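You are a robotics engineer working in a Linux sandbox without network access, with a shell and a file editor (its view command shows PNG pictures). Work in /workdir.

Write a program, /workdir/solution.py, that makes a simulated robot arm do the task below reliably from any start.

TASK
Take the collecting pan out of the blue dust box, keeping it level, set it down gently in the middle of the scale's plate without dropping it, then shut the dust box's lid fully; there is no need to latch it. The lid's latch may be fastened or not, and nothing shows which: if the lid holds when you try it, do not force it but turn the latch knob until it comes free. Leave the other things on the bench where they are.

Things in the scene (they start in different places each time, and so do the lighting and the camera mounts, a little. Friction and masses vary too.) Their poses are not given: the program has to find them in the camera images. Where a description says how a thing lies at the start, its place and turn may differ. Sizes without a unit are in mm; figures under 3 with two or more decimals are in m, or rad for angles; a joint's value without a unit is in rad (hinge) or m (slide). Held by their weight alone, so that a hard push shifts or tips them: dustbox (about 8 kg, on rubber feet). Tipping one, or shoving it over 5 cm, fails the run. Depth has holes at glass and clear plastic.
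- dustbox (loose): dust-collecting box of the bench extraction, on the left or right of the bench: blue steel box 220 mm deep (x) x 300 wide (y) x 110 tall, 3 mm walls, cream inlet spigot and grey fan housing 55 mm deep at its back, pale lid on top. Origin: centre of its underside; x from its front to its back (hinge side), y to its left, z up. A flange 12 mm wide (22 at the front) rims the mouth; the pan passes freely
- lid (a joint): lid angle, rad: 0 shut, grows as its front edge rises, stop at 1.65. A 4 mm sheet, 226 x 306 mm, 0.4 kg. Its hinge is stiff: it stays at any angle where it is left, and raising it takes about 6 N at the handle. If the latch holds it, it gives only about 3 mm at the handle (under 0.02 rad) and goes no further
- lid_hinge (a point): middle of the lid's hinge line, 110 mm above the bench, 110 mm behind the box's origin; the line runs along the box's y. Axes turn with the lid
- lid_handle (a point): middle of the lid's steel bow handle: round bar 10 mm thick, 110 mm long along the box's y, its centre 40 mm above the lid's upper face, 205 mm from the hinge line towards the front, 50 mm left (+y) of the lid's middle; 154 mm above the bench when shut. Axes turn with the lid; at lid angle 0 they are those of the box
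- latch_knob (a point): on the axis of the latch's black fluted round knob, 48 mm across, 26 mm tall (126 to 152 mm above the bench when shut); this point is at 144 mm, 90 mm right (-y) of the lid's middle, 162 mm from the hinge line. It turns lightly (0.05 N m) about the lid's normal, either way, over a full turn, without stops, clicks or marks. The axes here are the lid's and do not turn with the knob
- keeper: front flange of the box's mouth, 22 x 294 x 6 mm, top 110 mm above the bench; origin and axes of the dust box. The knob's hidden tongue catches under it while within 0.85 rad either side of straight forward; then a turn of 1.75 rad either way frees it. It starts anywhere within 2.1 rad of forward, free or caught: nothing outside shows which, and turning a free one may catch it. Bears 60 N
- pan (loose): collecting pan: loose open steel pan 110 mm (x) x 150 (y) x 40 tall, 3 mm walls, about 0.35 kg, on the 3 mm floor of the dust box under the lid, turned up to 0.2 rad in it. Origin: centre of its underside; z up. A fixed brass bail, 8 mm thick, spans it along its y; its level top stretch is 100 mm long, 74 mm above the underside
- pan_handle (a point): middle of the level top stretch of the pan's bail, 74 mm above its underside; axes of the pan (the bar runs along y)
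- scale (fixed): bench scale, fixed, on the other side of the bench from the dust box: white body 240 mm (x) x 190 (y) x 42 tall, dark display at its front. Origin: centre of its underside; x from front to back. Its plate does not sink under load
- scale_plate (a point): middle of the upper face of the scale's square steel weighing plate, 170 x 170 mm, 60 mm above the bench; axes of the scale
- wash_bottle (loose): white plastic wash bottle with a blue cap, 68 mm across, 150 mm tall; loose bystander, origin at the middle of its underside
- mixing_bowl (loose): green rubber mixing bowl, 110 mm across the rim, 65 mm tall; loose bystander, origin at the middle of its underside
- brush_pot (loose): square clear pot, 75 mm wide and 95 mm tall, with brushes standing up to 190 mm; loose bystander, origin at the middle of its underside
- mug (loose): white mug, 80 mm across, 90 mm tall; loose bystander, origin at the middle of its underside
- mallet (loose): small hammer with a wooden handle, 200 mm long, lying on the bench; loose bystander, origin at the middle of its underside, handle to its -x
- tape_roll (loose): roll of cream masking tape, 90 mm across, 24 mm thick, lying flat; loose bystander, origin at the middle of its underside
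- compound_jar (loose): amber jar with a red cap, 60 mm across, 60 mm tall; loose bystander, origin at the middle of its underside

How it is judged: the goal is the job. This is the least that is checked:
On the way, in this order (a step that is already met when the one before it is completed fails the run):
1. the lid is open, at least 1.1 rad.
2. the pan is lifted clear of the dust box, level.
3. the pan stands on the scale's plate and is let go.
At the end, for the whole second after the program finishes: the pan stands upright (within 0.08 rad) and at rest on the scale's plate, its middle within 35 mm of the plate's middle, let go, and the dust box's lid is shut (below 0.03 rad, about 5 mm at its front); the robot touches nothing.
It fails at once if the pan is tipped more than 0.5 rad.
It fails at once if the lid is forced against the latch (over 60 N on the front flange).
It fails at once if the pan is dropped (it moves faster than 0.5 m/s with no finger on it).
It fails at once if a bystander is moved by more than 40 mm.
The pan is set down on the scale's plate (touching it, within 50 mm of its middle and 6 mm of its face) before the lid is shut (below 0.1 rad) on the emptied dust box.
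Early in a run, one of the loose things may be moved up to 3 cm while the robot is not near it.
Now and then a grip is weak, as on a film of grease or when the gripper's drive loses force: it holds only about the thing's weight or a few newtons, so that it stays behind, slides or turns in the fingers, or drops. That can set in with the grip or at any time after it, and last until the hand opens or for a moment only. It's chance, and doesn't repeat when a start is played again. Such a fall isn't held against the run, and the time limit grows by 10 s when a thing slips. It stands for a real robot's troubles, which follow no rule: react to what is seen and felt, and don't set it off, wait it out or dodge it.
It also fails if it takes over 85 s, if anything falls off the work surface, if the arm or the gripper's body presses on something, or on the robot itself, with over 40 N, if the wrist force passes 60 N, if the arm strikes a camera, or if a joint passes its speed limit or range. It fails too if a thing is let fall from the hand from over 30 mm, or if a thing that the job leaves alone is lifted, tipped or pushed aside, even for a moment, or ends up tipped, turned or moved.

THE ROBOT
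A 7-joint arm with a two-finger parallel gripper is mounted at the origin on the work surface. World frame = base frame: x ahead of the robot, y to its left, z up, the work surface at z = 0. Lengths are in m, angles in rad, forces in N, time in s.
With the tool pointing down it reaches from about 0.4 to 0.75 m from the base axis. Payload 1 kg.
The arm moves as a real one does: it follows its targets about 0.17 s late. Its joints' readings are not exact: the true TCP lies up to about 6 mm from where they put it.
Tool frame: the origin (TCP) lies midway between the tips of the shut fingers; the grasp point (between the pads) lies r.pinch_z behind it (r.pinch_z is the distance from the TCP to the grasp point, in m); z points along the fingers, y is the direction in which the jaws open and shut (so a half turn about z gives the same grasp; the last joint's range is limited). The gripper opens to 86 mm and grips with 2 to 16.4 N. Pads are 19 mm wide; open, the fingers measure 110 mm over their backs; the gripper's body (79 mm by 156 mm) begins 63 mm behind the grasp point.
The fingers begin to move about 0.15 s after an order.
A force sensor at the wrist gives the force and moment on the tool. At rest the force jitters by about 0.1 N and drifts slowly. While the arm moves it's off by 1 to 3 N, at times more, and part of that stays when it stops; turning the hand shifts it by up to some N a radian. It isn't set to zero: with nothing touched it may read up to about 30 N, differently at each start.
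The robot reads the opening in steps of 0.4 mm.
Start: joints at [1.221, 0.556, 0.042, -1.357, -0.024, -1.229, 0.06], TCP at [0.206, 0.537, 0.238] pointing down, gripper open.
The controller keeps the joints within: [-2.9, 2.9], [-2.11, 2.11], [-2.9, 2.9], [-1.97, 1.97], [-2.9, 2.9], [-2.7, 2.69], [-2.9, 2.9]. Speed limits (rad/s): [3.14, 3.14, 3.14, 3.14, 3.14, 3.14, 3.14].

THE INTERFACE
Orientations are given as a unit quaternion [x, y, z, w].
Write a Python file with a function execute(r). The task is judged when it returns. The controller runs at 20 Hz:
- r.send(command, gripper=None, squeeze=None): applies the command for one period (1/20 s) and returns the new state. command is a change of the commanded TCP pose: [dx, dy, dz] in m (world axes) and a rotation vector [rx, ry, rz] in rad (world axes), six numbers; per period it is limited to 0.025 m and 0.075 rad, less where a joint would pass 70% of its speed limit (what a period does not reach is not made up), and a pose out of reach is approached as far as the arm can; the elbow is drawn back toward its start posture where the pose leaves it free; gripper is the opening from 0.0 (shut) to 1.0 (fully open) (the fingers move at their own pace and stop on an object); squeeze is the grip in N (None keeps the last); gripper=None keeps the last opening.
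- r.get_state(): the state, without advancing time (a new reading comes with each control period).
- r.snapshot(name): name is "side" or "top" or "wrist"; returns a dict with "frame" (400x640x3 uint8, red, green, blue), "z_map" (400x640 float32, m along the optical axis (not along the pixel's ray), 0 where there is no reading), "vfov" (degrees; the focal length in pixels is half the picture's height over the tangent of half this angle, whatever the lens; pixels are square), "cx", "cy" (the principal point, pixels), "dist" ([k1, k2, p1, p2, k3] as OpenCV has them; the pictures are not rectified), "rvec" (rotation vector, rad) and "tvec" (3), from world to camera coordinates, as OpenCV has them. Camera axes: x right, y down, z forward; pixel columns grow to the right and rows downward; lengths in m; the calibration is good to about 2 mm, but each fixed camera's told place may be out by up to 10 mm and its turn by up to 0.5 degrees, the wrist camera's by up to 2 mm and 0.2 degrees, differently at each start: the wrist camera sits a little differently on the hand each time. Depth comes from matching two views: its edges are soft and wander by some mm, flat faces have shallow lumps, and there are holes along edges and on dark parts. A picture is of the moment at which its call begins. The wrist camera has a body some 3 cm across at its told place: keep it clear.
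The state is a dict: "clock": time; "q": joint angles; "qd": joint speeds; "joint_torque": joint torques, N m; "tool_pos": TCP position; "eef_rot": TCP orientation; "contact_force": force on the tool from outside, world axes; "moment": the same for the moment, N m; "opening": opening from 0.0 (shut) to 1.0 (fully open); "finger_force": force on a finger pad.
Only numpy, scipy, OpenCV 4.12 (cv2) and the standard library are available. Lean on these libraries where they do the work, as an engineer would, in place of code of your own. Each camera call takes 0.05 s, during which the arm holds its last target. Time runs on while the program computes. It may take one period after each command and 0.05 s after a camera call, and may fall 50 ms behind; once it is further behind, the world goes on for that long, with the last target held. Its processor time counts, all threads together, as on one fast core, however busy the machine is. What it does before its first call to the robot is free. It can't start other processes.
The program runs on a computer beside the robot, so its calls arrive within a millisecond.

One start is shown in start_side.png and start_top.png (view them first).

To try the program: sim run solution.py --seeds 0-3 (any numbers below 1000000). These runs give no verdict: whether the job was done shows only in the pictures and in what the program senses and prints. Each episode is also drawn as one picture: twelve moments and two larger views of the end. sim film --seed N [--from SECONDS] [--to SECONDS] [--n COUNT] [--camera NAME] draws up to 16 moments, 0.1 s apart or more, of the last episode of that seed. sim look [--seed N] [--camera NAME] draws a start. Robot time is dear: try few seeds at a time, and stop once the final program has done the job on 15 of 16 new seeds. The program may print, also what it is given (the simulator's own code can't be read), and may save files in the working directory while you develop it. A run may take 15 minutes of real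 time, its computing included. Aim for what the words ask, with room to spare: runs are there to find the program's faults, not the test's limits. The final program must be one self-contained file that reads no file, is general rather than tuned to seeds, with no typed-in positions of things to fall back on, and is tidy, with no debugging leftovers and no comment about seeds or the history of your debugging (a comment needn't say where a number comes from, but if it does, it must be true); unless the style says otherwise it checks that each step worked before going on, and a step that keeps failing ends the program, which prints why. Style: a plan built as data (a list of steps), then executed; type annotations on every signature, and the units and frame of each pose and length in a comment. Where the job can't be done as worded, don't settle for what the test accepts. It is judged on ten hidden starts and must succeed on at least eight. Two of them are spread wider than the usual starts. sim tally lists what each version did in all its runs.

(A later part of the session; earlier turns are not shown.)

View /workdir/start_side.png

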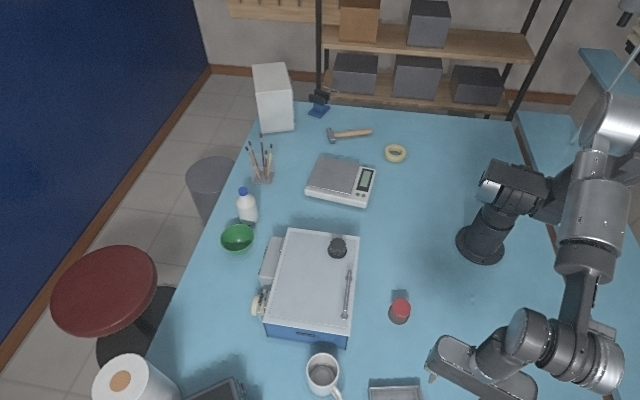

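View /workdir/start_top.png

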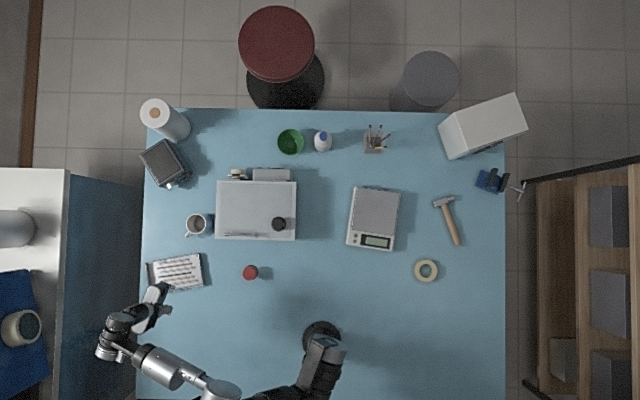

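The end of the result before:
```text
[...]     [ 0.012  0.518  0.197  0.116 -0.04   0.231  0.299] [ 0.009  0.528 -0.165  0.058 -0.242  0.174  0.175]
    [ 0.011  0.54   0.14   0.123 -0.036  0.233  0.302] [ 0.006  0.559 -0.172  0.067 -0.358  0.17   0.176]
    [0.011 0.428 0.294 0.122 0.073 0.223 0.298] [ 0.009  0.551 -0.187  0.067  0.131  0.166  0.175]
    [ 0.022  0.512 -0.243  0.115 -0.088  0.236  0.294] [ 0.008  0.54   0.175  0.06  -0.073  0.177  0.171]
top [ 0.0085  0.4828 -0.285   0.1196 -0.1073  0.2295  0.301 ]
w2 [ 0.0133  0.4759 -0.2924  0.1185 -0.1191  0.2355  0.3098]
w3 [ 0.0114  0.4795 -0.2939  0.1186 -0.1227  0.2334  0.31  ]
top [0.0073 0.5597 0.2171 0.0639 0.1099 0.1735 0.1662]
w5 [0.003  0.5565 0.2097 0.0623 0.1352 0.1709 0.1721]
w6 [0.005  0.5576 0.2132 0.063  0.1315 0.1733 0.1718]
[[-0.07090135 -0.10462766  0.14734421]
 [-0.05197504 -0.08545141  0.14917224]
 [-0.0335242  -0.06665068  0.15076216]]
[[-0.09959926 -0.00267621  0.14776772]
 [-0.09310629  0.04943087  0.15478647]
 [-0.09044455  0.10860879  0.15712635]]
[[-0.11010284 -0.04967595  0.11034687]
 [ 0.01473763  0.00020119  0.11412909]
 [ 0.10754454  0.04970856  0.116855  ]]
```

```bash
cd /workdir; cat > solution.py <<'E'
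"""Take the pan out of the dust box, set it on the scale and shut the lid again.

Units: m, rad, N and s throughout.
Frames:
  world  the robot's base: x ahead, y left, z up, the bench at z = 0
  box    middle of the dust box's underside: x to its back, y to its left, z up
  pan    middle of the bail's level stretch: y along the bail, z up
  tool   the TCP: z along the fingers, y the jaws' travel, x to the wrist camera's side
"""
from __future__ import annotations

from collections import Counter
from dataclasses import dataclass
from functools import lru_cache
from typing import Any, Callable, Optional, Sequence

import cv2
import numpy as np
from scipy.optimize import least_squares
from scipy.spatial.transform import Rotation

# Dust box: lengths in m, points in the box frame with the lid shut.
LID_SIZE = (0.226, 0.306)
LID_TOP = 0.114
LID_THICKNESS = 0.004
HINGE = np.array([0.110, 0.0, 0.110])
HANDLE = np.array([-0.095, 0.050, 0.154])
HANDLE_RADIUS = 0.005
KNOB = np.array([-0.052, -0.090, 0.144])
KNOB_TOP = 0.152
KNOB_RADIUS = 0.024

# Lid and knob angles, rad.
LID_OPEN = 1.58
LID_OPEN_ENOUGH = 1.48
LID_SHUT = 0.02
KNOB_TURN = 2.3

# Scale: m, heights above the bench.
PLATE_SIZE = (0.170, 0.170)
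PLATE_TOP = 0.060

# Robot.
PERIOD = 0.05  # s
STROKE = 0.086  # m between the open jaws
SQUEEZE = 16.4  # N
SHOULDER = np.array([0.0, 0.0, 0.282])  # m, world; fitted to joint and TCP readings
WRIST_TO_TCP = 0.309  # m along tool z; fitted likewise
EASY_REACH = (0.48, 0.76)  # m, shoulder to wrist, with the elbow well off its limits
SPEED = 0.35  # m/s, peak in free space
TURN_RATE = 1.3  # rad/s, peak
BUMP_FORCE = 20.0  # N, stops any move
LATCH_FORCE = 14.0  # N of pull at which the lid counts as held
UP = np.array([0.0, 0.0, 1.0])


class StepFailed(Exception):
    """A step did not have its effect; the message says what was seen or felt."""


# ---------------------------------------------------------------- geometry

@dataclass(frozen=True)
class Pose:
    """A frame given in the world: origin in m, and orientation."""

    pos: np.ndarray
    rot: Rotation

    def to_world(self, points: Any) -> np.ndarray:
        """Points (m) from this frame to the world."""
        return self.pos + self.rot.apply(points)

    def to_local(self, points: Any) -> np.ndarray:
        """Points (m) from the world to this frame."""
        return (points - self.pos) @ self.rot.as_matrix()

    def shifted(self, offset: np.ndarray) -> Pose:
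        """This pose moved by an offset (m, world)."""
        return Pose(self.pos + offset, self.rot)

    def advanced(self, distance: float) -> Pose:
        """This pose moved by a distance (m) along its own z."""
        return self.shifted(self.rot.apply(UP * distance))

    def at_height(self, z: float) -> Pose:
        """This pose moved straight up or down to a height (m, world)."""
        return self.shifted(UP * (z - self.pos[2]))

    def toward(self, other: Pose, share: float) -> Pose:
        """The pose a share (0 to 1) of the way to another."""
        turn = Rotation.from_rotvec((other.rot * self.rot.inv()).as_rotvec() * share)
        return Pose(self.pos + (other.pos - self.pos) * share, turn * self.rot)


def about(axis: str, angle: float) -> Rotation:
    """The rotation by an angle (rad) about the axis 'x', 'y' or 'z'."""
    return Rotation.from_euler(axis, angle)


def hand_rotation(frame: Rotation, tilt: float = 0.0) -> Rotation:
    """Tool orientation (world) for a bar along a frame's y, with the camera on the +y side.

    The fingers point down the frame's z, swung toward its x by the tilt (rad).
    """
    return frame * about("y", -tilt) * about("z", np.pi / 2) * about("x", np.pi)


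def easy_tilt(point: np.ndarray, frame: Rotation) -> float:
    """The least tilt (rad) of the hand that puts a TCP point (m, world) in easy reach."""
    tilts = np.linspace(-0.35, 0.40, 31)
    fingers = frame.apply(np.c_[np.sin(tilts), np.zeros_like(tilts), -np.cos(tilts)])
    reach = np.linalg.norm(point - WRIST_TO_TCP * fingers - SHOULDER, axis=1)
    strain = np.abs(reach - np.clip(reach, *EASY_REACH))
    return float(tilts[np.argmin(strain + 0.01 * np.abs(tilts))])


def on_lid(point: np.ndarray, angle: float) -> np.ndarray:
    """Where a point of the shut lid (m, box frame) is at a lid angle (rad)."""
    return HINGE + about("y", angle).apply(point - HINGE)


# -------------------------------------------------------------- perception

@dataclass(frozen=True)
class View:
    """One picture as points."""

    points: np.ndarray  # rows x columns x 3, m, world
    valid: np.ndarray  # rows x columns: has a depth, and is not on a depth edge or the hand
    colours: np.ndarray  # rows x columns x 3, RGB
    eye: np.ndarray  # the camera's place, m, world
    focal: float  # pixels

    def cloud(self, frame: Pose) -> np.ndarray:
        """The valid points (m) in a frame."""
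        return frame.to_local(self.points[self.valid])


@lru_cache
def pixel_rays(shape: tuple[int, int], focal: float, cx: float, cy: float,
               dist: tuple[float, ...]) -> np.ndarray:
    """Each pixel's ray at unit depth, camera frame; focal, cx and cy are in pixels."""
    matrix = np.array([[focal, 0, cx], [0, focal, cy], [0, 0, 1]])
    pixels = np.dstack(np.meshgrid(np.arange(shape[1]), np.arange(shape[0]))).astype(np.float32)
    flat = cv2.undistortPoints(pixels.reshape(-1, 1, 2), matrix, np.array(dist))
    return np.dstack([flat.reshape(*shape, 2), np.ones(shape, np.float32)])


def make_view(shot: dict[str, Any], tool: Pose) -> View:
    """Turn a snapshot, taken with the tool at the given pose (world), into points."""
    depth = shot["z_map"]
    focal = depth.shape[0] / 2 / np.tan(np.radians(shot["vfov"]) / 2)
    rays = pixel_rays(depth.shape, focal, shot["cx"], shot["cy"], tuple(shot["dist"]))
    to_camera = Rotation.from_rotvec(np.ravel(shot["rvec"])).as_matrix()
    eye = -np.ravel(shot["tvec"]) @ to_camera
    points = (rays * depth[..., None]).reshape(-1, 3) @ to_camera + eye
    x, y, z = tool.to_local(points).T
    hand = ((np.abs(x) < 0.04) & (np.abs(y) < 0.08) & (z < 0.004)).reshape(depth.shape)
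    kernel = np.ones((3, 3), np.uint8)
    spread = cv2.dilate(depth, kernel) - cv2.erode(np.where(depth > 0, depth, 9), kernel)
    valid = (depth > 0) & (spread < 0.04 * depth) & ~hand
    return View(points.reshape(*depth.shape, 3), valid, shot["frame"], eye, focal)


def bench_plane(view: View) -> np.ndarray:
    """(a, b, c) of the bench as the view has it: z = a x + b y + c, m, world."""
    points = view.points[::5, ::5][view.valid[::5, ::5]]
    points = points[np.linalg.norm(points[:, :2], axis=1) < 0.9]
    design = np.c_[points[:, :2], np.ones(len(points))]
    plane = np.zeros(3)
    for band in (0.03, 0.012, 0.006):
        near = np.abs(points[:, 2] - design @ plane) < band
        plane = np.linalg.lstsq(design[near], points[near, 2], rcond=None)[0]
    return plane


def find_rectangle(view: View, height: float, size: tuple[float, float]) -> Optional[Pose]:
    """The middle (world) of a level face of a size (m) at a height (m) above the bench.

    The pose's x is the face's axis that points most nearly ahead of the robot.
    """
    plane = bench_plane(view)
    above = view.points @ np.array([-plane[0], -plane[1], 1.0]) - plane[2]
    band = view.valid & (np.abs(above - height) < 0.008)
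    width = int(0.02 * view.focal / (view.eye[2] - height)) | 1  # pixels; narrower strips go
    mask = cv2.morphologyEx(band.astype(np.uint8), cv2.MORPH_CLOSE, np.ones((3, 3)))
    mask = cv2.morphologyEx(mask, cv2.MORPH_OPEN, np.ones((width, width)))
    count, labels, stats, _ = cv2.connectedComponentsWithStats(mask)
    best, least = None, 0.05
    for label in range(1, count):
        if stats[label, cv2.CC_STAT_AREA] < 20 * width ** 2:
            continue
        face = view.points[(labels == label) & band]
        (x, y), sides, degrees = cv2.minAreaRect(face[:, :2].astype(np.float32))
        if degrees > 45:
            degrees, sides = degrees - 90, sides[::-1]
        misfit = np.abs(np.subtract(sides, size)).sum()
        if misfit < least and np.hypot(x, y) < 0.9:
            middle = np.array([x, y, height + plane @ [x, y, 1.0]])
            best, least = Pose(middle, about("z", np.radians(degrees))), misfit
    return best


def find_box(view: View) -> Optional[Pose]:
    """The box frame (world), from its shut lid."""
    lid = find_rectangle(view, LID_TOP, LID_SIZE)
    return None if lid is None else lid.shifted(-UP * LID_TOP)


def find_lid_angle(view: View, box: Pose) -> Optional[float]:
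    """The lid angle (rad): the bearing from the hinge shared by most points in its sweep."""
    points = view.cloud(box)[::3] - HINGE
    radius = np.hypot(points[:, 0], points[:, 2])
    bearing = np.arctan2(points[:, 2], -points[:, 0])
    swept = (np.abs(points[:, 1]) < 0.13) & (radius > 0.10) & (radius < 0.185)
    swept &= (bearing > -0.05) & (bearing < 1.75)
    if swept.sum() < 100:
        return None
    counts, edges = np.histogram(bearing[swept], bins=45, range=(-0.05, 1.75))
    sheet = swept & (np.abs(bearing - edges[np.argmax(counts)] - 0.02) < 0.05)
    eye = box.to_local(view.eye) - HINGE
    sees_upper_face = np.arctan2(eye[2], -eye[0]) > np.median(bearing[sheet])
    return float(np.median(bearing[sheet] - sees_upper_face * LID_THICKNESS / radius[sheet]))


def find_handle(view: View, box: Pose, angle: float) -> Optional[np.ndarray]:
    """The middle of the lid's handle (m, world), sought near its place at a lid angle (rad)."""
    expected = on_lid(HANDLE, angle)
    points = view.cloud(box) - expected
    points = points[(np.abs(points[:, 1]) < 0.04) & (np.hypot(points[:, 0], points[:, 2]) < 0.025)]
    if len(points) < 60:
        return None
    sight = (box.to_local(view.eye) - expected) * [1, 0, 1]
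    surface = np.median(points, axis=0) * [1, 0, 1]
    return box.to_world(expected + surface - 0.8 * HANDLE_RADIUS * sight / np.linalg.norm(sight))


def find_knob(view: View, box: Pose) -> Optional[np.ndarray]:
    """The knob's grasp point (m, world), from the outline of its upper part."""
    points = view.cloud(box)
    near = np.linalg.norm(points[:, :2] - KNOB[:2], axis=1) < KNOB_RADIUS + 0.018
    points = points[near & (np.abs(points[:, 2] - KNOB_TOP) < 0.007)]
    if len(points) < 200:
        return None
    middle, radius = cv2.minEnclosingCircle(points[:, :2].astype(np.float32))
    if abs(radius - KNOB_RADIUS) > 0.005:
        return None
    return box.to_world([*middle, KNOB[2]])


# ------------------------------------------------------------------ motion

class Arm:
    """Smooth, force-guarded moves on top of the robot's incremental commands."""

    def __init__(self, robot: Any) -> None:
        self.robot = robot
        self.state = robot.get_state()
        self.target = self.pose  # the commanded TCP pose, world
        self.force_zero = np.array(self.state["contact_force"])  # N, world

    @property
    def pose(self) -> Pose:
        """The measured TCP pose, world."""
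        return Pose(np.array(self.state["tool_pos"]), Rotation.from_quat(self.state["eef_rot"]))

    @property
    def force(self) -> np.ndarray:
        """The force on the tool (N, world) gained since the last tare."""
        return self.state["contact_force"] - self.force_zero

    @property
    def gap(self) -> float:
        """The distance between the jaws, m."""
        return self.state["opening"] * STROKE

    def command(self, pose: Pose) -> None:
        """Spend one period with the TCP's target at a pose (world)."""
        turn = (pose.rot * self.target.rot.inv()).as_rotvec()
        self.state = self.robot.send(np.r_[pose.pos - self.target.pos, turn])
        self.target = pose

    def hold(self, seconds: float) -> None:
        """Keep the present target."""
        for _ in range(round(seconds / PERIOD)):
            self.command(self.target)

    def tare(self) -> None:
        """Take the present force as zero."""
        readings = []
        for _ in range(2):
            self.command(self.target)
            readings.append(self.state["contact_force"])
        self.force_zero = np.mean(readings, axis=0)

    def order_jaws(self, gap: float) -> None:
        """Start the jaws toward a gap (m)."""
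        self.state = self.robot.send(np.zeros(6), gripper=min(gap / STROKE, 1.0), squeeze=SQUEEZE)

    def set_jaws(self, gap: float) -> None:
        """Drive the jaws toward a gap (m) and wait until they stand still."""
        self.order_jaws(gap)
        self.hold(0.25)
        for _ in range(20):
            before = self.gap
            self.hold(0.1)
            if abs(self.gap - before) < 0.001:
                break

    def move(self, *poses: Pose, speed: float = SPEED,
             watch: Optional[Callable[[], None]] = None) -> None:
        """Move through poses (world) at a peak speed (m/s), rounding the corners.

        watch is called every period and may raise StepFailed.
        """
        path = [self.target, *poses]
        legs = [max(np.linalg.norm(b.pos - a.pos) / speed,
                    (b.rot * a.rot.inv()).magnitude() / TURN_RATE, PERIOD)
                for a, b in zip(path, path[1:])]
        knots = np.r_[0.0, np.cumsum(legs)]
        times = np.minimum(np.arange(0.0, knots[-1] + PERIOD, PERIOD), knots[-1])
        samples = []
        for t in times:
            leg = min(np.searchsorted(knots, t, side="right"), len(legs)) - 1
            pose = path[leg].toward(path[leg + 1], (t - knots[leg]) / legs[leg])
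            samples.append(np.r_[pose.pos, (pose.rot * path[0].rot.inv()).as_rotvec()])
        window = np.hanning(int(np.clip(speed * 30, 4, 10)) + 2)[1:-1]
        padded = np.pad(samples, ((len(window) - 2, len(window) - 1), (0, 0)), mode="edge")
        smooth = np.lib.stride_tricks.sliding_window_view(padded, len(window), axis=0) @ window
        for sample in smooth / window.sum():
            self.command(Pose(sample[:3], Rotation.from_rotvec(sample[3:]) * path[0].rot))
            if np.linalg.norm(self.force) > BUMP_FORCE:
                self.move_back()
                raise StepFailed("the hand bumped into something")
            if watch:
                watch()

    def move_back(self) -> None:
        """Cancel the part of the target not yet reached, and give way to the force."""
        self.command(self.pose.shifted(0.002 * self.force / np.linalg.norm(self.force)))
        self.hold(0.3)

    def arrive(self, *poses: Pose, speed: float = SPEED,
               watch: Optional[Callable[[], None]] = None) -> None:
        """Move through free space, come to rest and make up what the arm fell short by."""
        self.move(*poses, speed=speed, watch=watch)
        for _ in range(3):
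            self.hold(0.25)
            self.target = self.pose
            miss = np.linalg.norm(poses[-1].pos - self.target.pos)
            if miss < 0.006 and (poses[-1].rot * self.target.rot.inv()).magnitude() < 0.03:
                return
            self.move(poses[-1], speed=speed, watch=watch)
        raise StepFailed(f"the arm stays {miss * 1000:.0f} mm short of its goal")

    def look(self, camera: str = "wrist") -> View:
        """Take a picture."""
        view = make_view(self.robot.snapshot(camera), self.pose)
        self.command(self.target)
        return view


# ------------------------------------------------------------------- steps

@dataclass
class Job:
    """The arm and what is known of the scene; all poses are in the world frame."""

    arm: Arm
    box: Optional[Pose] = None
    plate: Optional[Pose] = None  # middle of the plate's upper face
    lid_angle: float = 0.0  # rad
    latched: bool = False


def seen(thing: Any, name: str) -> Any:
    """Pass on what a finder found, or fail the step."""
    if thing is None:
        raise StepFailed(f"cannot see {name}")
    return thing


def handle_grasp(job: Job, angle: float) -> Pose:
    """The TCP pose (world) that holds the lid's handle at a lid angle (rad)."""
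    ends = [easy_tilt(job.box.to_world(on_lid(HANDLE, a)), job.box.rot) for a in (0.0, LID_OPEN)]
    rot = hand_rotation(job.box.rot, np.interp(angle, [0.0, LID_OPEN], ends))
    bar = job.box.to_world(on_lid(HANDLE, angle))
    return Pose(bar, rot).advanced(job.arm.robot.pinch_z + 0.002)


def survey(job: Job) -> None:
    """Find the box and the scale roughly, from above."""
    view = job.arm.look("top")
    job.box = seen(find_box(view), "the dust box")
    job.plate = seen(find_rectangle(view, PLATE_TOP, PLATE_SIZE), "the scale's plate")


def measure_plate(job: Job) -> None:
    """Find the scale's plate from close by."""
    spot = job.plate.pos + [-0.03, -0.03, 0.0]
    job.arm.arrive(Pose(spot, hand_rotation(Rotation.identity())).at_height(0.31))
    job.plate = seen(find_rectangle(job.arm.look(), PLATE_TOP, PLATE_SIZE), "the scale's plate")


def measure_box(job: Job) -> None:
    """Find the shut box from close by."""
    spot = job.box.to_world([0.0, 0.01, 0.37])
    job.arm.order_jaws(STROKE)
    job.arm.arrive(Pose(spot, hand_rotation(job.box.rot)))
    job.box = seen(find_box(job.arm.look()), "the dust box")


def grip_handle(job: Job) -> None:
    """Sight the lid's handle from just above it, and grip it."""
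    arm = job.arm
    arm.order_jaws(0.045)
    hover = handle_grasp(job, job.lid_angle).advanced(-0.05)
    arm.arrive(arm.target.at_height(max(arm.target.pos[2], hover.pos[2])), hover)
    bar = seen(find_handle(arm.look(), job.box, job.lid_angle), "the lid's handle")
    print('handle corr', bar - job.box.to_world(on_lid(HANDLE, job.lid_angle)))
    job.box = job.box.shifted(bar - job.box.to_world(on_lid(HANDLE, job.lid_angle)))
    arm.order_jaws(0.026)
    arm.tare()
    arm.move(handle_grasp(job, job.lid_angle), speed=0.12)
    arm.hold(0.15)
    arm.tare()
    arm.set_jaws(0.0)
    print('gap',arm.gap,arm.force)
    if abs(arm.gap - 2 * HANDLE_RADIUS) > 0.004:
        raise StepFailed("the fingers missed the lid's handle")


def let_go_handle(job: Job) -> None:
    arm = job.arm
    arm.set_jaws(0.026)
    arm.arrive(arm.target.advanced(-0.05), speed=0.15)


def try_lid(job: Job) -> None:
    arm = job.arm
    job.latched = False
    for angle in np.arange(0.0, 0.08, 0.0025):
        arm.command(handle_grasp(job, angle))
        if -arm.force[2] > LATCH_FORCE:
            job.latched = True
            arm.move(handle_grasp(job, 0.0), speed=0.05)
            return
    job.lid_angle = angle


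def turn_knob(job: Job) -> None:
    arm = job.arm
    def grasp(point, turn):
        return Pose(point, hand_rotation(job.box.rot * about("z", turn))).advanced(arm.robot.pinch_z)
    knob = job.box.to_world(KNOB)
    arm.order_jaws(STROKE)
    arm.arrive(grasp(knob, 0.0).advanced(-0.055))
    k = seen(find_knob(arm.look(), job.box), "knob")
    print('knob corr', k-knob)
    arm.tare()
    arm.move(grasp(k, 0.0), speed=0.12)
    arm.hold(0.15)
    arm.set_jaws(0.0)
    print('gap',arm.gap,arm.force)
    arm.move(grasp(k, -KNOB_TURN/2),grasp(k, -KNOB_TURN))
    arm.hold(0.2)
    arm.set_jaws(0.075)
    arm.arrive(arm.target.advanced(-0.07), speed=0.15)


def execute(r: Any) -> None:
    job = Job(Arm(r))
    arm = job.arm
    survey(job); measure_plate(job); measure_box(job)
    for i in range(3):
        grip_handle(job); try_lid(job)
        print('latched',job.latched,arm.state['clock'])
        if not job.latched: break
        let_go_handle(job); turn_knob(job)
    arm.move(*[handle_grasp(job,a) for a in np.linspace(job.lid_angle,LID_OPEN,30)],speed=0.1)
    arm.hold(.3)
    let_go_handle(job)
    arm.order_jaws(STROKE)
    arm.arrive(Pose(job.box.to_world([0.0,0.0,0.37]),hand_rotation(job.box.rot)),Pose(job.box.to_world([-0.03,0.0,0.30]),hand_rotation(job.box.rot)))
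    print('lid',find_lid_angle(arm.look(),job.box))
    arm.look('side')
    arm.arrive(Pose(job.box.to_world([-0.02,0.0,0.17]),hand_rotation(job.box.rot)))
    print('lid',find_lid_angle(arm.look(),job.box))
    print(job.box.pos,job.box.rot.as_rotvec())
E
cat > harness.py <<'E'

_execute = execute
class _Rec:
    def __init__(s,r): s.r=r;s.pinch_z=r.pinch_z;s.log=[];s.snaps=[];s.cmd=np.array(r.get_state()['tool_pos'])
    def get_state(s): return s.r.get_state()
    def send(s,c,gripper=None,squeeze=None):
        st=s.r.send(c,gripper=gripper,squeeze=squeeze);s.cmd=s.cmd+c[:3];s.log.append((s.cmd,st));return st
    def snapshot(s,n):
        st=s.r.get_state();x=s.r.snapshot(n);s.snaps.append((n,x,st));return x
def execute(r):
    import pickle,traceback
    np.set_printoptions(precision=4,suppress=True)
    p=_Rec(r);key='%05d'%(int(abs(r.get_state()['contact_force'][0])*1e4)%100000)
    try: _execute(p)
    except Exception: print(traceback.format_exc())
    print('key',key,'t',r.get_state()['clock'])
    pickle.dump((p.log,p.snaps),open(f'data/{key}.pkl','wb'))
E
cat > dev.sh <<'E'
cat solution.py harness.py > dev.py; sim run dev.py --seeds $1
E
cat > show.py <<'E'
import pickle,sys,numpy as np
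np.set_printoptions(precision=1,suppress=True,linewidth=200)
log,sn=pickle.load(open(f'data/{sys.argv[1]}.pkl','rb'));a,b=map(float,sys.argv[2:4]);k=int(sys.argv[4]) if len(sys.argv)>4 else 1
L=[l for l in log if a<=l[1]['clock']<=b];f0=L[0][1]['contact_force']
for c,s in L[::k]: print('%.2f'%s['clock'],s['tool_pos']*1e3,(c-s['tool_pos'])*1e3,'F',s['contact_force']-f0,'gap %.1f ff %.1f'%(s['opening']*86,s['finger_force']),np.array2string(s['q'],precision=2))
E
sh dev.sh 0-1
```

```text
seed 0: ran (18.27 s, 0.17 s of it while the program computed)
  peaks (forces smoothed over 0.04 s; joint_speed as a share of its limit): {'wrist_N': 10.96, 'joint_speed': 0.35}
  printed:
    handle corr [-0.0027  0.0003 -0.0001]
    gap 0.009384194528875378 [ 0.5256 -0.3349  0.7122]
    latched False 9.175
    lid 1.5601002306147511
    lid 1.5513565525422113
    [ 0.4763 -0.2923  0.0023] [ 0.     0.    -0.127]
    key 62495 t 16.975
seed 1: ran (19.02 s, 0.12 s of it while the program computed)
  peaks (forces smoothed over 0.04 s; joint_speed as a share of its limit): {'wrist_N': 15.57, 'joint_speed': 0.39}
  printed:
    handle corr [-0.002  -0.0002  0.0017]
    gap 0.009384194528875378 [ 3.1034  0.7689 -0.7945]
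    latched False 9.975
    lid 1.5394415085874487
    lid 1.5266985468755734
    [0.4442 0.2485 0.001 ] [0.     0.     0.1077]
    key 18093 t 17.725
seed 0 drawn, picture: /workdir/pics/film_19_0.png
seed 1 drawn, picture: /workdir/pics/film_19_1.png
2 run
```

```bash
cd /workdir; python3 show.py 18093 7.5 15.5 2; cat > snaps.py <<'E'
import pickle,sys,numpy as np,cv2
from solution import *
rows=[]
for a in sys.argv[1:]:
    k,i=a.split(':');log,sn=pickle.load(open(f'data/{k}.pkl','rb'));n,s,st=sn[int(i)]
    v=make_view(s,Pose(st['tool_pos'],Rotation.from_quat(st['eef_rot'])))
    im=cv2.applyColorMap(np.clip((v.points[...,2]+.02)/.2*255,0,255).astype(np.uint8),cv2.COLORMAP_TURBO);im[~v.valid]=0
    rows.append(np.hstack([s['frame'][...,::-1],im]))
cv2.imwrite('m.png',np.vstack(rows))
E
python3 snaps.py 62495:3 62495:-3 62495:-1 18093:-3 18093:-1
```

View /workdir/m.png

View /workdir/pics/film_19_1.png

```text
7.53 [345.1 288.8 168.5] [ -2.4  -0.7 -18. ] F [0. 0. 0.] gap 26.0 ff 0.0 [ 0.77  0.41 -0.02 -1.85  0.01 -0.89 -0.94]
7.62 [344.2 288.2 156.9] [ -2.2  -0.5 -15.5] F [-0.   0.3 -0.2] gap 26.0 ff 0.0 [ 0.77  0.42 -0.03 -1.86  0.02 -0.86 -0.94]
7.72 [343.1 287.3 146.8] [-1.2  0.3 -7.2] F [0.8 0.1 0. ] gap 26.0 ff 0.0 [ 0.78  0.44 -0.03 -1.87  0.02 -0.84 -0.95]
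7.83 [342.9 287.1 142. ] [-0.9  0.5 -2.4] F [0.3 0.9 0.5] gap 26.0 ff 0.0 [ 0.78  0.45 -0.04 -1.88  0.02 -0.82 -0.95]
7.92 [343.2 287.3 140.7] [-1.3  0.3 -1.1] F [0.5 0.2 0.2] gap 26.0 ff 0.0 [ 0.78  0.45 -0.04 -1.88  0.02 -0.82 -0.95]
8.03 [343.3 287.4 140.4] [-1.4  0.2 -0.8] F [0.6 0.4 0.2] gap 26.0 ff 0.0 [ 0.78  0.45 -0.04 -1.88  0.03 -0.81 -0.95]
8.12 [343.2 287.3 140.2] [-1.3  0.3 -0.6] F [0.9 0.3 0.3] gap 26.0 ff 0.0 [ 0.78  0.45 -0.04 -1.88  0.03 -0.81 -0.95]
8.22 [343.  287.1 140. ] [-1.   0.5 -0.4] F [0.6 0.3 0.3] gap 14.8 ff 0.0 [ 0.78  0.45 -0.05 -1.88  0.03 -0.81 -0.95]
8.32 [345.2 287.4 140. ] [-3.3  0.2 -0.4] F [ 4.6  0.5 -2.1] gap 9.4 ff 16.4 [ 0.79  0.45 -0.05 -1.88  0.03 -0.81 -0.96]
8.43 [345.2 287.4 140. ] [-3.3  0.2 -0.4] F [ 4.6  0.6 -1.2] gap 9.4 ff 16.4 [ 0.79  0.45 -0.05 -1.88  0.03 -0.81 -0.96]
8.53 [345.2 287.4 140. ] [-3.   0.2  0.6] F [ 5.7  1.2 -1.9] gap 9.4 ff 16.4 [ 0.79  0.45 -0.05 -1.88  0.03 -0.81 -0.96]
8.62 [345.2 287.4 140.1] [-2.8  0.2  1.6] F [ 7.1  1.7 -3.7] gap 9.4 ff 16.4 [ 0.79  0.45 -0.05 -1.88  0.03 -0.81 -0.96]
8.72 [345.2 287.4 140.1] [-2.6  0.3  2.6] F [ 7.9  2.3 -6.4] gap 9.4 ff 16.4 [ 0.79  0.45 -0.06 -1.88  0.03 -0.81 -0.96]
8.82 [345.2 287.4 140.4] [-2.4  0.3  3.3] F [ 8.3  2.3 -8. ] gap 9.4 ff 16.4 [ 0.79  0.45 -0.06 -1.88  0.03 -0.81 -0.96]
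8.93 [345.4 287.4 141. ] [-2.3  0.3  3.7] F [ 7.9  2.7 -8.1] gap 9.4 ff 16.4 [ 0.79  0.45 -0.06 -1.87  0.03 -0.81 -0.96]
9.03 [345.5 287.4 141.6] [-2.1  0.4  4.1] F [ 8.3  2.6 -8.3] gap 9.4 ff 16.4 [ 0.79  0.45 -0.06 -1.87  0.03 -0.82 -0.96]
9.12 [345.6 287.4 142.1] [-2.   0.4  4.6] F [ 8.1  2.8 -8.2] gap 9.4 ff 16.4 [ 0.79  0.45 -0.06 -1.87  0.04 -0.82 -0.96]
9.22 [345.7 287.4 142.7] [-1.9  0.4  5. ] F [ 8.6  2.9 -8.2] gap 9.4 ff 16.4 [ 0.79  0.45 -0.06 -1.87  0.04 -0.82 -0.96]
9.32 [345.8 287.4 143.3] [-1.7  0.5  5.4] F [ 8.2  3.1 -8.3] gap 9.4 ff 16.4 [ 0.79  0.45 -0.06 -1.87  0.04 -0.83 -0.97]
9.43 [346.  287.4 143.9] [-1.6  0.5  5.9] F [ 8.1  3.2 -8.6] gap 9.4 ff 16.4 [ 0.8   0.45 -0.06 -1.86  0.04 -0.83 -0.97]
9.53 [346.1 287.4 144.5] [-1.4  0.5  6.3] F [ 8.2  3.1 -8.6] gap 9.4 ff 16.4 [ 0.8   0.45 -0.07 -1.86  0.04 -0.83 -0.97]
9.62 [346.2 287.4 145.1] [-1.3  0.5  6.7] F [ 8.3  3.1 -8.3] gap 9.4 ff 16.4 [ 0.8   0.45 -0.07 -1.86  0.04 -0.83 -0.97]
9.72 [346.4 287.4 145.7] [-1.1  0.6  7.2] F [ 8.4  3.2 -8.6] gap 9.4 ff 16.4 [ 0.8   0.45 -0.07 -1.86  0.04 -0.84 -0.97]
9.82 [346.5 287.4 146.3] [-1.   0.6  7.5] F [ 8.3  3.4 -8.7] gap 9.4 ff 16.4 [ 0.8   0.45 -0.07 -1.85  0.04 -0.84 -0.97]
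9.93 [346.8 287.4 147.5] [-1.   0.6  7.3] F [ 7.9  3.4 -9. ] gap 9.4 ff 16.4 [ 0.8   0.45 -0.07 -1.85  0.04 -0.84 -0.97]
10.03 [347.  287.5 148.4] [-1.1  0.6  6.9] F [ 8.2  3.2 -9.2] gap 9.4 ff 16.4 [ 0.8   0.45 -0.07 -1.85  0.04 -0.85 -0.97]
10.12 [347.2 287.5 149.2] [-0.3  0.7  9.2] F [ 8.5  3.4 -9.1] gap 9.4 ff 16.4 [ 0.8   0.45 -0.07 -1.85  0.04 -0.85 -0.97]
10.22 [347.8 287.5 151.2] [ 2.2  0.9 16. ] F [ 9.2  3.  -9.9] gap 9.4 ff 16.4 [ 0.8   0.45 -0.07 -1.84  0.04 -0.86 -0.97]
10.32 [349.4 287.7 157. ] [ 4.1  1.2 19.4] F [ 10.7   1.1 -10.3] gap 9.4 ff 16.4 [ 0.8   0.44 -0.07 -1.83  0.04 -0.88 -0.97]
10.43 [352.1 288.  164.9] [ 5.5  1.3 20.7] F [ 10.5   0.9 -10.6] gap 9.4 ff 16.4 [ 0.79  0.44 -0.07 -1.82  0.04 -0.9  -0.98]
10.53 [355.1 288.2 173.3] [ 7.   1.5 21.2] F [  9.9   0.4 -11.3] gap 9.4 ff 16.4 [ 0.79  0.43 -0.07 -1.8   0.04 -0.93 -0.98]
10.62 [358.5 288.6 181.8] [ 8.5  1.7 21.4] F [  9.8   1.1 -12.2] gap 9.4 ff 16.4 [ 0.78  0.42 -0.07 -1.77  0.04 -0.96 -0.98]
10.72 [362.4 288.9 190.2] [ 9.9  2.  21.5] F [  7.4   2.1 -11.6] gap 9.4 ff 16.4 [ 0.78  0.42 -0.07 -1.75  0.04 -0.98 -0.99]
10.82 [366.6 289.3 198.4] [11.4  2.2 21.4] F [  5.7   4.  -10.7] gap 9.4 ff 16.4 [ 0.77  0.42 -0.07 -1.73  0.04 -1.01 -0.99]
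10.93 [371.1 289.7 206.4] [13.   2.5 21.4] F [  5.5   2.8 -10.2] gap 9.4 ff 16.4 [ 0.76  0.42 -0.07 -1.7   0.04 -1.04 -1.  ]
11.03 [375.8 290.2 214.1] [14.7  2.7 21.3] F [  3.2   2.3 -10.8] gap 9.4 ff 16.4 [ 0.75  0.42 -0.07 -1.68  0.04 -1.07 -1.  ]
11.12 [383.  290.9 224.4] [14.3  2.7 18.3] F [  3.1   1.9 -10.6] gap 9.4 ff 16.4 [ 0.74  0.41 -0.06 -1.65  0.03 -1.1  -1.01]
11.22 [391.  291.8 234.5] [13.4  2.6 15.1] F [ 2.1  1.8 -9.9] gap 9.4 ff 16.4 [ 0.73  0.41 -0.06 -1.61  0.03 -1.13 -1.01]
11.32 [399.4 292.6 244. ] [12.5  2.5 12.3] F [  2.5   2.3 -11.5] gap 9.4 ff 16.4 [ 0.72  0.41 -0.05 -1.58  0.02 -1.15 -1.02]
11.43 [408.9 293.6 253.5] [10.8  2.4  8.9] F [  5.6   1.7 -14.5] gap 9.4 ff 16.4 [ 0.7   0.41 -0.05 -1.55  0.02 -1.17 -1.02]
11.53 [416.3 294.3 260.2] [11.5  2.6  8.1] F [  5.3   1.2 -15. ] gap 9.4 ff 16.4 [ 0.69  0.42 -0.04 -1.52  0.02 -1.2  -1.03]
11.62 [423.  295.  265.8] [13.1  2.8  8. ] F [  3.7   1.2 -14.8] gap 9.4 ff 16.4 [ 0.68  0.43 -0.04 -1.49  0.02 -1.22 -1.04]
11.72 [430.3 295.7 271.4] [14.3  3.   7.5] F [  2.6   0.6 -14. ] gap 9.4 ff 16.4 [ 0.67  0.44 -0.03 -1.46  0.02 -1.25 -1.04]
11.82 [437.8 296.5 276.5] [15.6  3.2  6.9] F [  1.9   1.3 -13. ] gap 9.4 ff 16.4 [ 0.65  0.45 -0.02 -1.43  0.01 -1.27 -1.05]
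11.93 [445.7 297.3 281.4] [16.8  3.4  6.3] F [  1.1   0.7 -11.4] gap 9.4 ff 16.4 [ 0.64  0.46 -0.02 -1.39  0.01 -1.3  -1.05]
12.03 [453.8 298.1 286.1] [17.8  3.5  5.4] F [  0.4  -0.1 -10.5] gap 9.4 ff 16.4 [ 0.63  0.47 -0.01 -1.36  0.01 -1.32 -1.06]
12.12 [462.3 298.9 290.4] [18.7  3.7  4.4] F [-0.8  0.2 -9.5] gap 9.4 ff 16.4 [ 0.62  0.49  0.   -1.32  0.   -1.34 -1.06]
12.22 [471.2 299.9 294.4] [19.3  3.8  3.2] F [-2.6  0.4 -6.6] gap 9.4 ff 16.4 [ 0.6   0.5   0.01 -1.29 -0.   -1.37 -1.07]
12.32 [480.4 300.8 298.1] [19.8  3.9  2. ] F [-2.4 -1.  -6.2] gap 9.4 ff 16.4 [ 0.59  0.52  0.02 -1.25 -0.   -1.39 -1.07]
12.43 [489.9 301.8 301.4] [20.1  4.   0.7] F [-3.7 -1.1 -3.7] gap 9.4 ff 16.4 [ 0.58  0.53  0.03 -1.21 -0.01 -1.41 -1.08]
12.53 [499.6 302.7 304.2] [20.1  4.1 -0.7] F [-4.2 -0.8 -1.2] gap 9.4 ff 16.4 [ 0.56  0.55  0.04 -1.17 -0.02 -1.43 -1.08]
12.62 [509.5 303.8 306.6] [20.1  4.1 -2.1] F [-4.1 -1.  -1.5] gap 9.4 ff 16.4 [ 0.55  0.57  0.05 -1.14 -0.02 -1.45 -1.08]
12.72 [519.7 304.8 308.6] [19.9  4.2 -3.5] F [-4.6 -1.9  0.2] gap 9.4 ff 16.4 [ 0.54  0.59  0.06 -1.1  -0.03 -1.47 -1.09]
12.82 [529.9 305.8 310. ] [19.6  4.2 -4.9] F [-4.1 -1.2  0.9] gap 9.4 ff 16.4 [ 0.53  0.61  0.07 -1.06 -0.04 -1.49 -1.09]
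12.93 [540.2 306.9 310.9] [19.2  4.2 -6.2] F [-3.1 -1.   3.1] gap 9.4 ff 16.4 [ 0.52  0.63  0.08 -1.02 -0.05 -1.51 -1.09]
13.03 [550.6 308.  311.3] [18.7  4.2 -7.5] F [-4.4 -0.9  4. ] gap 9.4 ff 16.4 [ 0.51  0.65  0.09 -0.98 -0.05 -1.53 -1.1 ]
13.12 [561.  309.  311.3] [18.2  4.2 -8.8] F [-3.2 -0.3  4.3] gap 9.4 ff 16.4 [ 0.5   0.67  0.1  -0.93 -0.06 -1.54 -1.1 ]
13.22 [571.4 310.1 310.6] [16.9  4.1 -9.8] F [-2.2 -1.1  4.5] gap 9.4 ff 16.4 [ 0.49  0.7   0.11 -0.89 -0.07 -1.56 -1.1 ]
13.32 [581.3 311.1 309.3] [10.1  3.4 -9.1] F [-1.9  0.   5.4] gap 9.4 ff 16.4 [ 0.48  0.72  0.13 -0.85 -0.08 -1.58 -1.11]
13.43 [588.1 311.8 307.9] [ 3.2  2.8 -7.7] F [-1.3 -0.6  6. ] gap 9.4 ff 16.4 [ 0.47  0.73  0.13 -0.83 -0.09 -1.58 -1.11]
13.53 [590.1 312.1 307.5] [ 1.3  2.5 -7.3] F [-1.8 -0.4  5.4] gap 9.4 ff 16.4 [ 0.47  0.74  0.14 -0.82 -0.1  -1.59 -1.11]
13.62 [590.7 312.1 307.4] [ 0.7  2.5 -7.2] F [-1.8 -0.6  5.4] gap 9.4 ff 16.4 [ 0.47  0.74  0.14 -0.81 -0.1  -1.59 -1.11]
13.72 [590.8 312.1 307.4] [ 0.6  2.4 -7.2] F [-2.  -0.6  5. ] gap 9.4 ff 16.4 [ 0.47  0.74  0.14 -0.81 -0.1  -1.59 -1.11]
13.82 [592.  313.  306.6] [-0.6  1.6 -6.4] F [ 1.9  0.6 -0.4] gap 13.4 ff 0.0 [ 0.47  0.74  0.14 -0.81 -0.1  -1.59 -1.11]
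13.93 [592.2 313.8 304. ] [-0.8  0.8 -3.8] F [ 0.7  0.8 -0.3] gap 24.2 ff 0.0 [ 0.47  0.75  0.15 -0.81 -0.1  -1.59 -1.11]
14.03 [592.8 314.1 303.2] [-1.4  0.5 -3. ] F [ 0.6  0.2 -0.1] gap 25.6 ff 0.0 [ 0.46  0.75  0.15 -0.81 -0.1  -1.59 -1.11]
14.12 [593.2 314.3 302.6] [-1.8  0.3 -2.4] F [0.7 0.5 0.1] gap 26.0 ff 0.0 [ 0.46  0.75  0.15 -0.81 -0.1  -1.58 -1.11]
14.22 [593.4 314.5 302.5] [-2.   0.1  2.5] F [0.5 0.5 0.2] gap 26.0 ff 0.0 [ 0.46  0.75  0.15 -0.81 -0.1  -1.58 -1.1 ]
14.32 [591.7 313.8 302.7] [-0.3  0.8 16.2] F [-0.1  0.4 -0.4] gap 26.0 ff 0.0 [ 0.46  0.75  0.16 -0.81 -0.11 -1.59 -1.1 ]
14.43 [591.2 314.  311.1] [ 0.2  0.6 22.9] F [ 0.8  0.5 -0.9] gap 26.0 ff 0.0 [ 0.46  0.75  0.17 -0.79 -0.11 -1.62 -1.1 ]
14.53 [592.2 314.  326. ] [-0.8  0.6 20.7] F [0.2 1.  0.1] gap 26.0 ff 0.0 [ 0.46  0.75  0.18 -0.74 -0.12 -1.66 -1.1 ]
14.62 [592.6 314.2 338.6] [-1.2  0.4 11.6] F [0.9 0.9 0.6] gap 26.0 ff 0.0 [ 0.46  0.75  0.19 -0.7  -0.13 -1.7  -1.1 ]
14.72 [592.7 314.2 346.2] [-1.3  0.3  4. ] F [0.5 0.3 0.6] gap 26.0 ff 0.0 [ 0.46  0.75  0.19 -0.68 -0.13 -1.72 -1.1 ]
14.82 [592.5 314.1 348.5] [-1.1  0.4  1.7] F [0.8 0.2 0.1] gap 26.0 ff 0.0 [ 0.46  0.75  0.2  -0.67 -0.14 -1.73 -1.1 ]
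14.93 [592.3 314.2 349.2] [-0.9  0.4  0.9] F [ 0.5  0.4 -0.1] gap 26.0 ff 0.0 [ 0.46  0.75  0.2  -0.66 -0.14 -1.73 -1.1 ]
15.03 [592.4 314.1 349.7] [-2.3 -0.1  0.7] F [ 0.6  0.2 -0. ] gap 26.0 ff 0.0 [ 0.46  0.75  0.2  -0.66 -0.14 -1.74 -1.1 ]
15.12 [592.4 313.9 349.3] [-10.2  -3.4   2.3] F [0.6 0.3 0.9] gap 37.2 ff 0.0 [ 0.46  0.75  0.2  -0.66 -0.14 -1.74 -1.1 ]
15.22 [587.6 312.8 345.8] [-24.  -10.6   8.6] F [ 1.4  0.8 -1.4] gap 54.9 ff 0.0 [ 0.45  0.74  0.2  -0.7  -0.13 -1.72 -1.1 ]
15.32 [574.4 307.5 347.5] [-38.7 -17.7  11. ] F [ 1.5  1.1 -1.2] gap 72.9 ff 0.0 [ 0.46  0.7   0.18 -0.78 -0.11 -1.68 -1.1 ]
15.43 [554.2 295.  353.1] [-49.9 -19.    9.9] F [ 1.7 -1.   1.3] gap 84.1 ff 0.0 [ 0.46  0.63  0.15 -0.89 -0.09 -1.64 -1.1 ]
```

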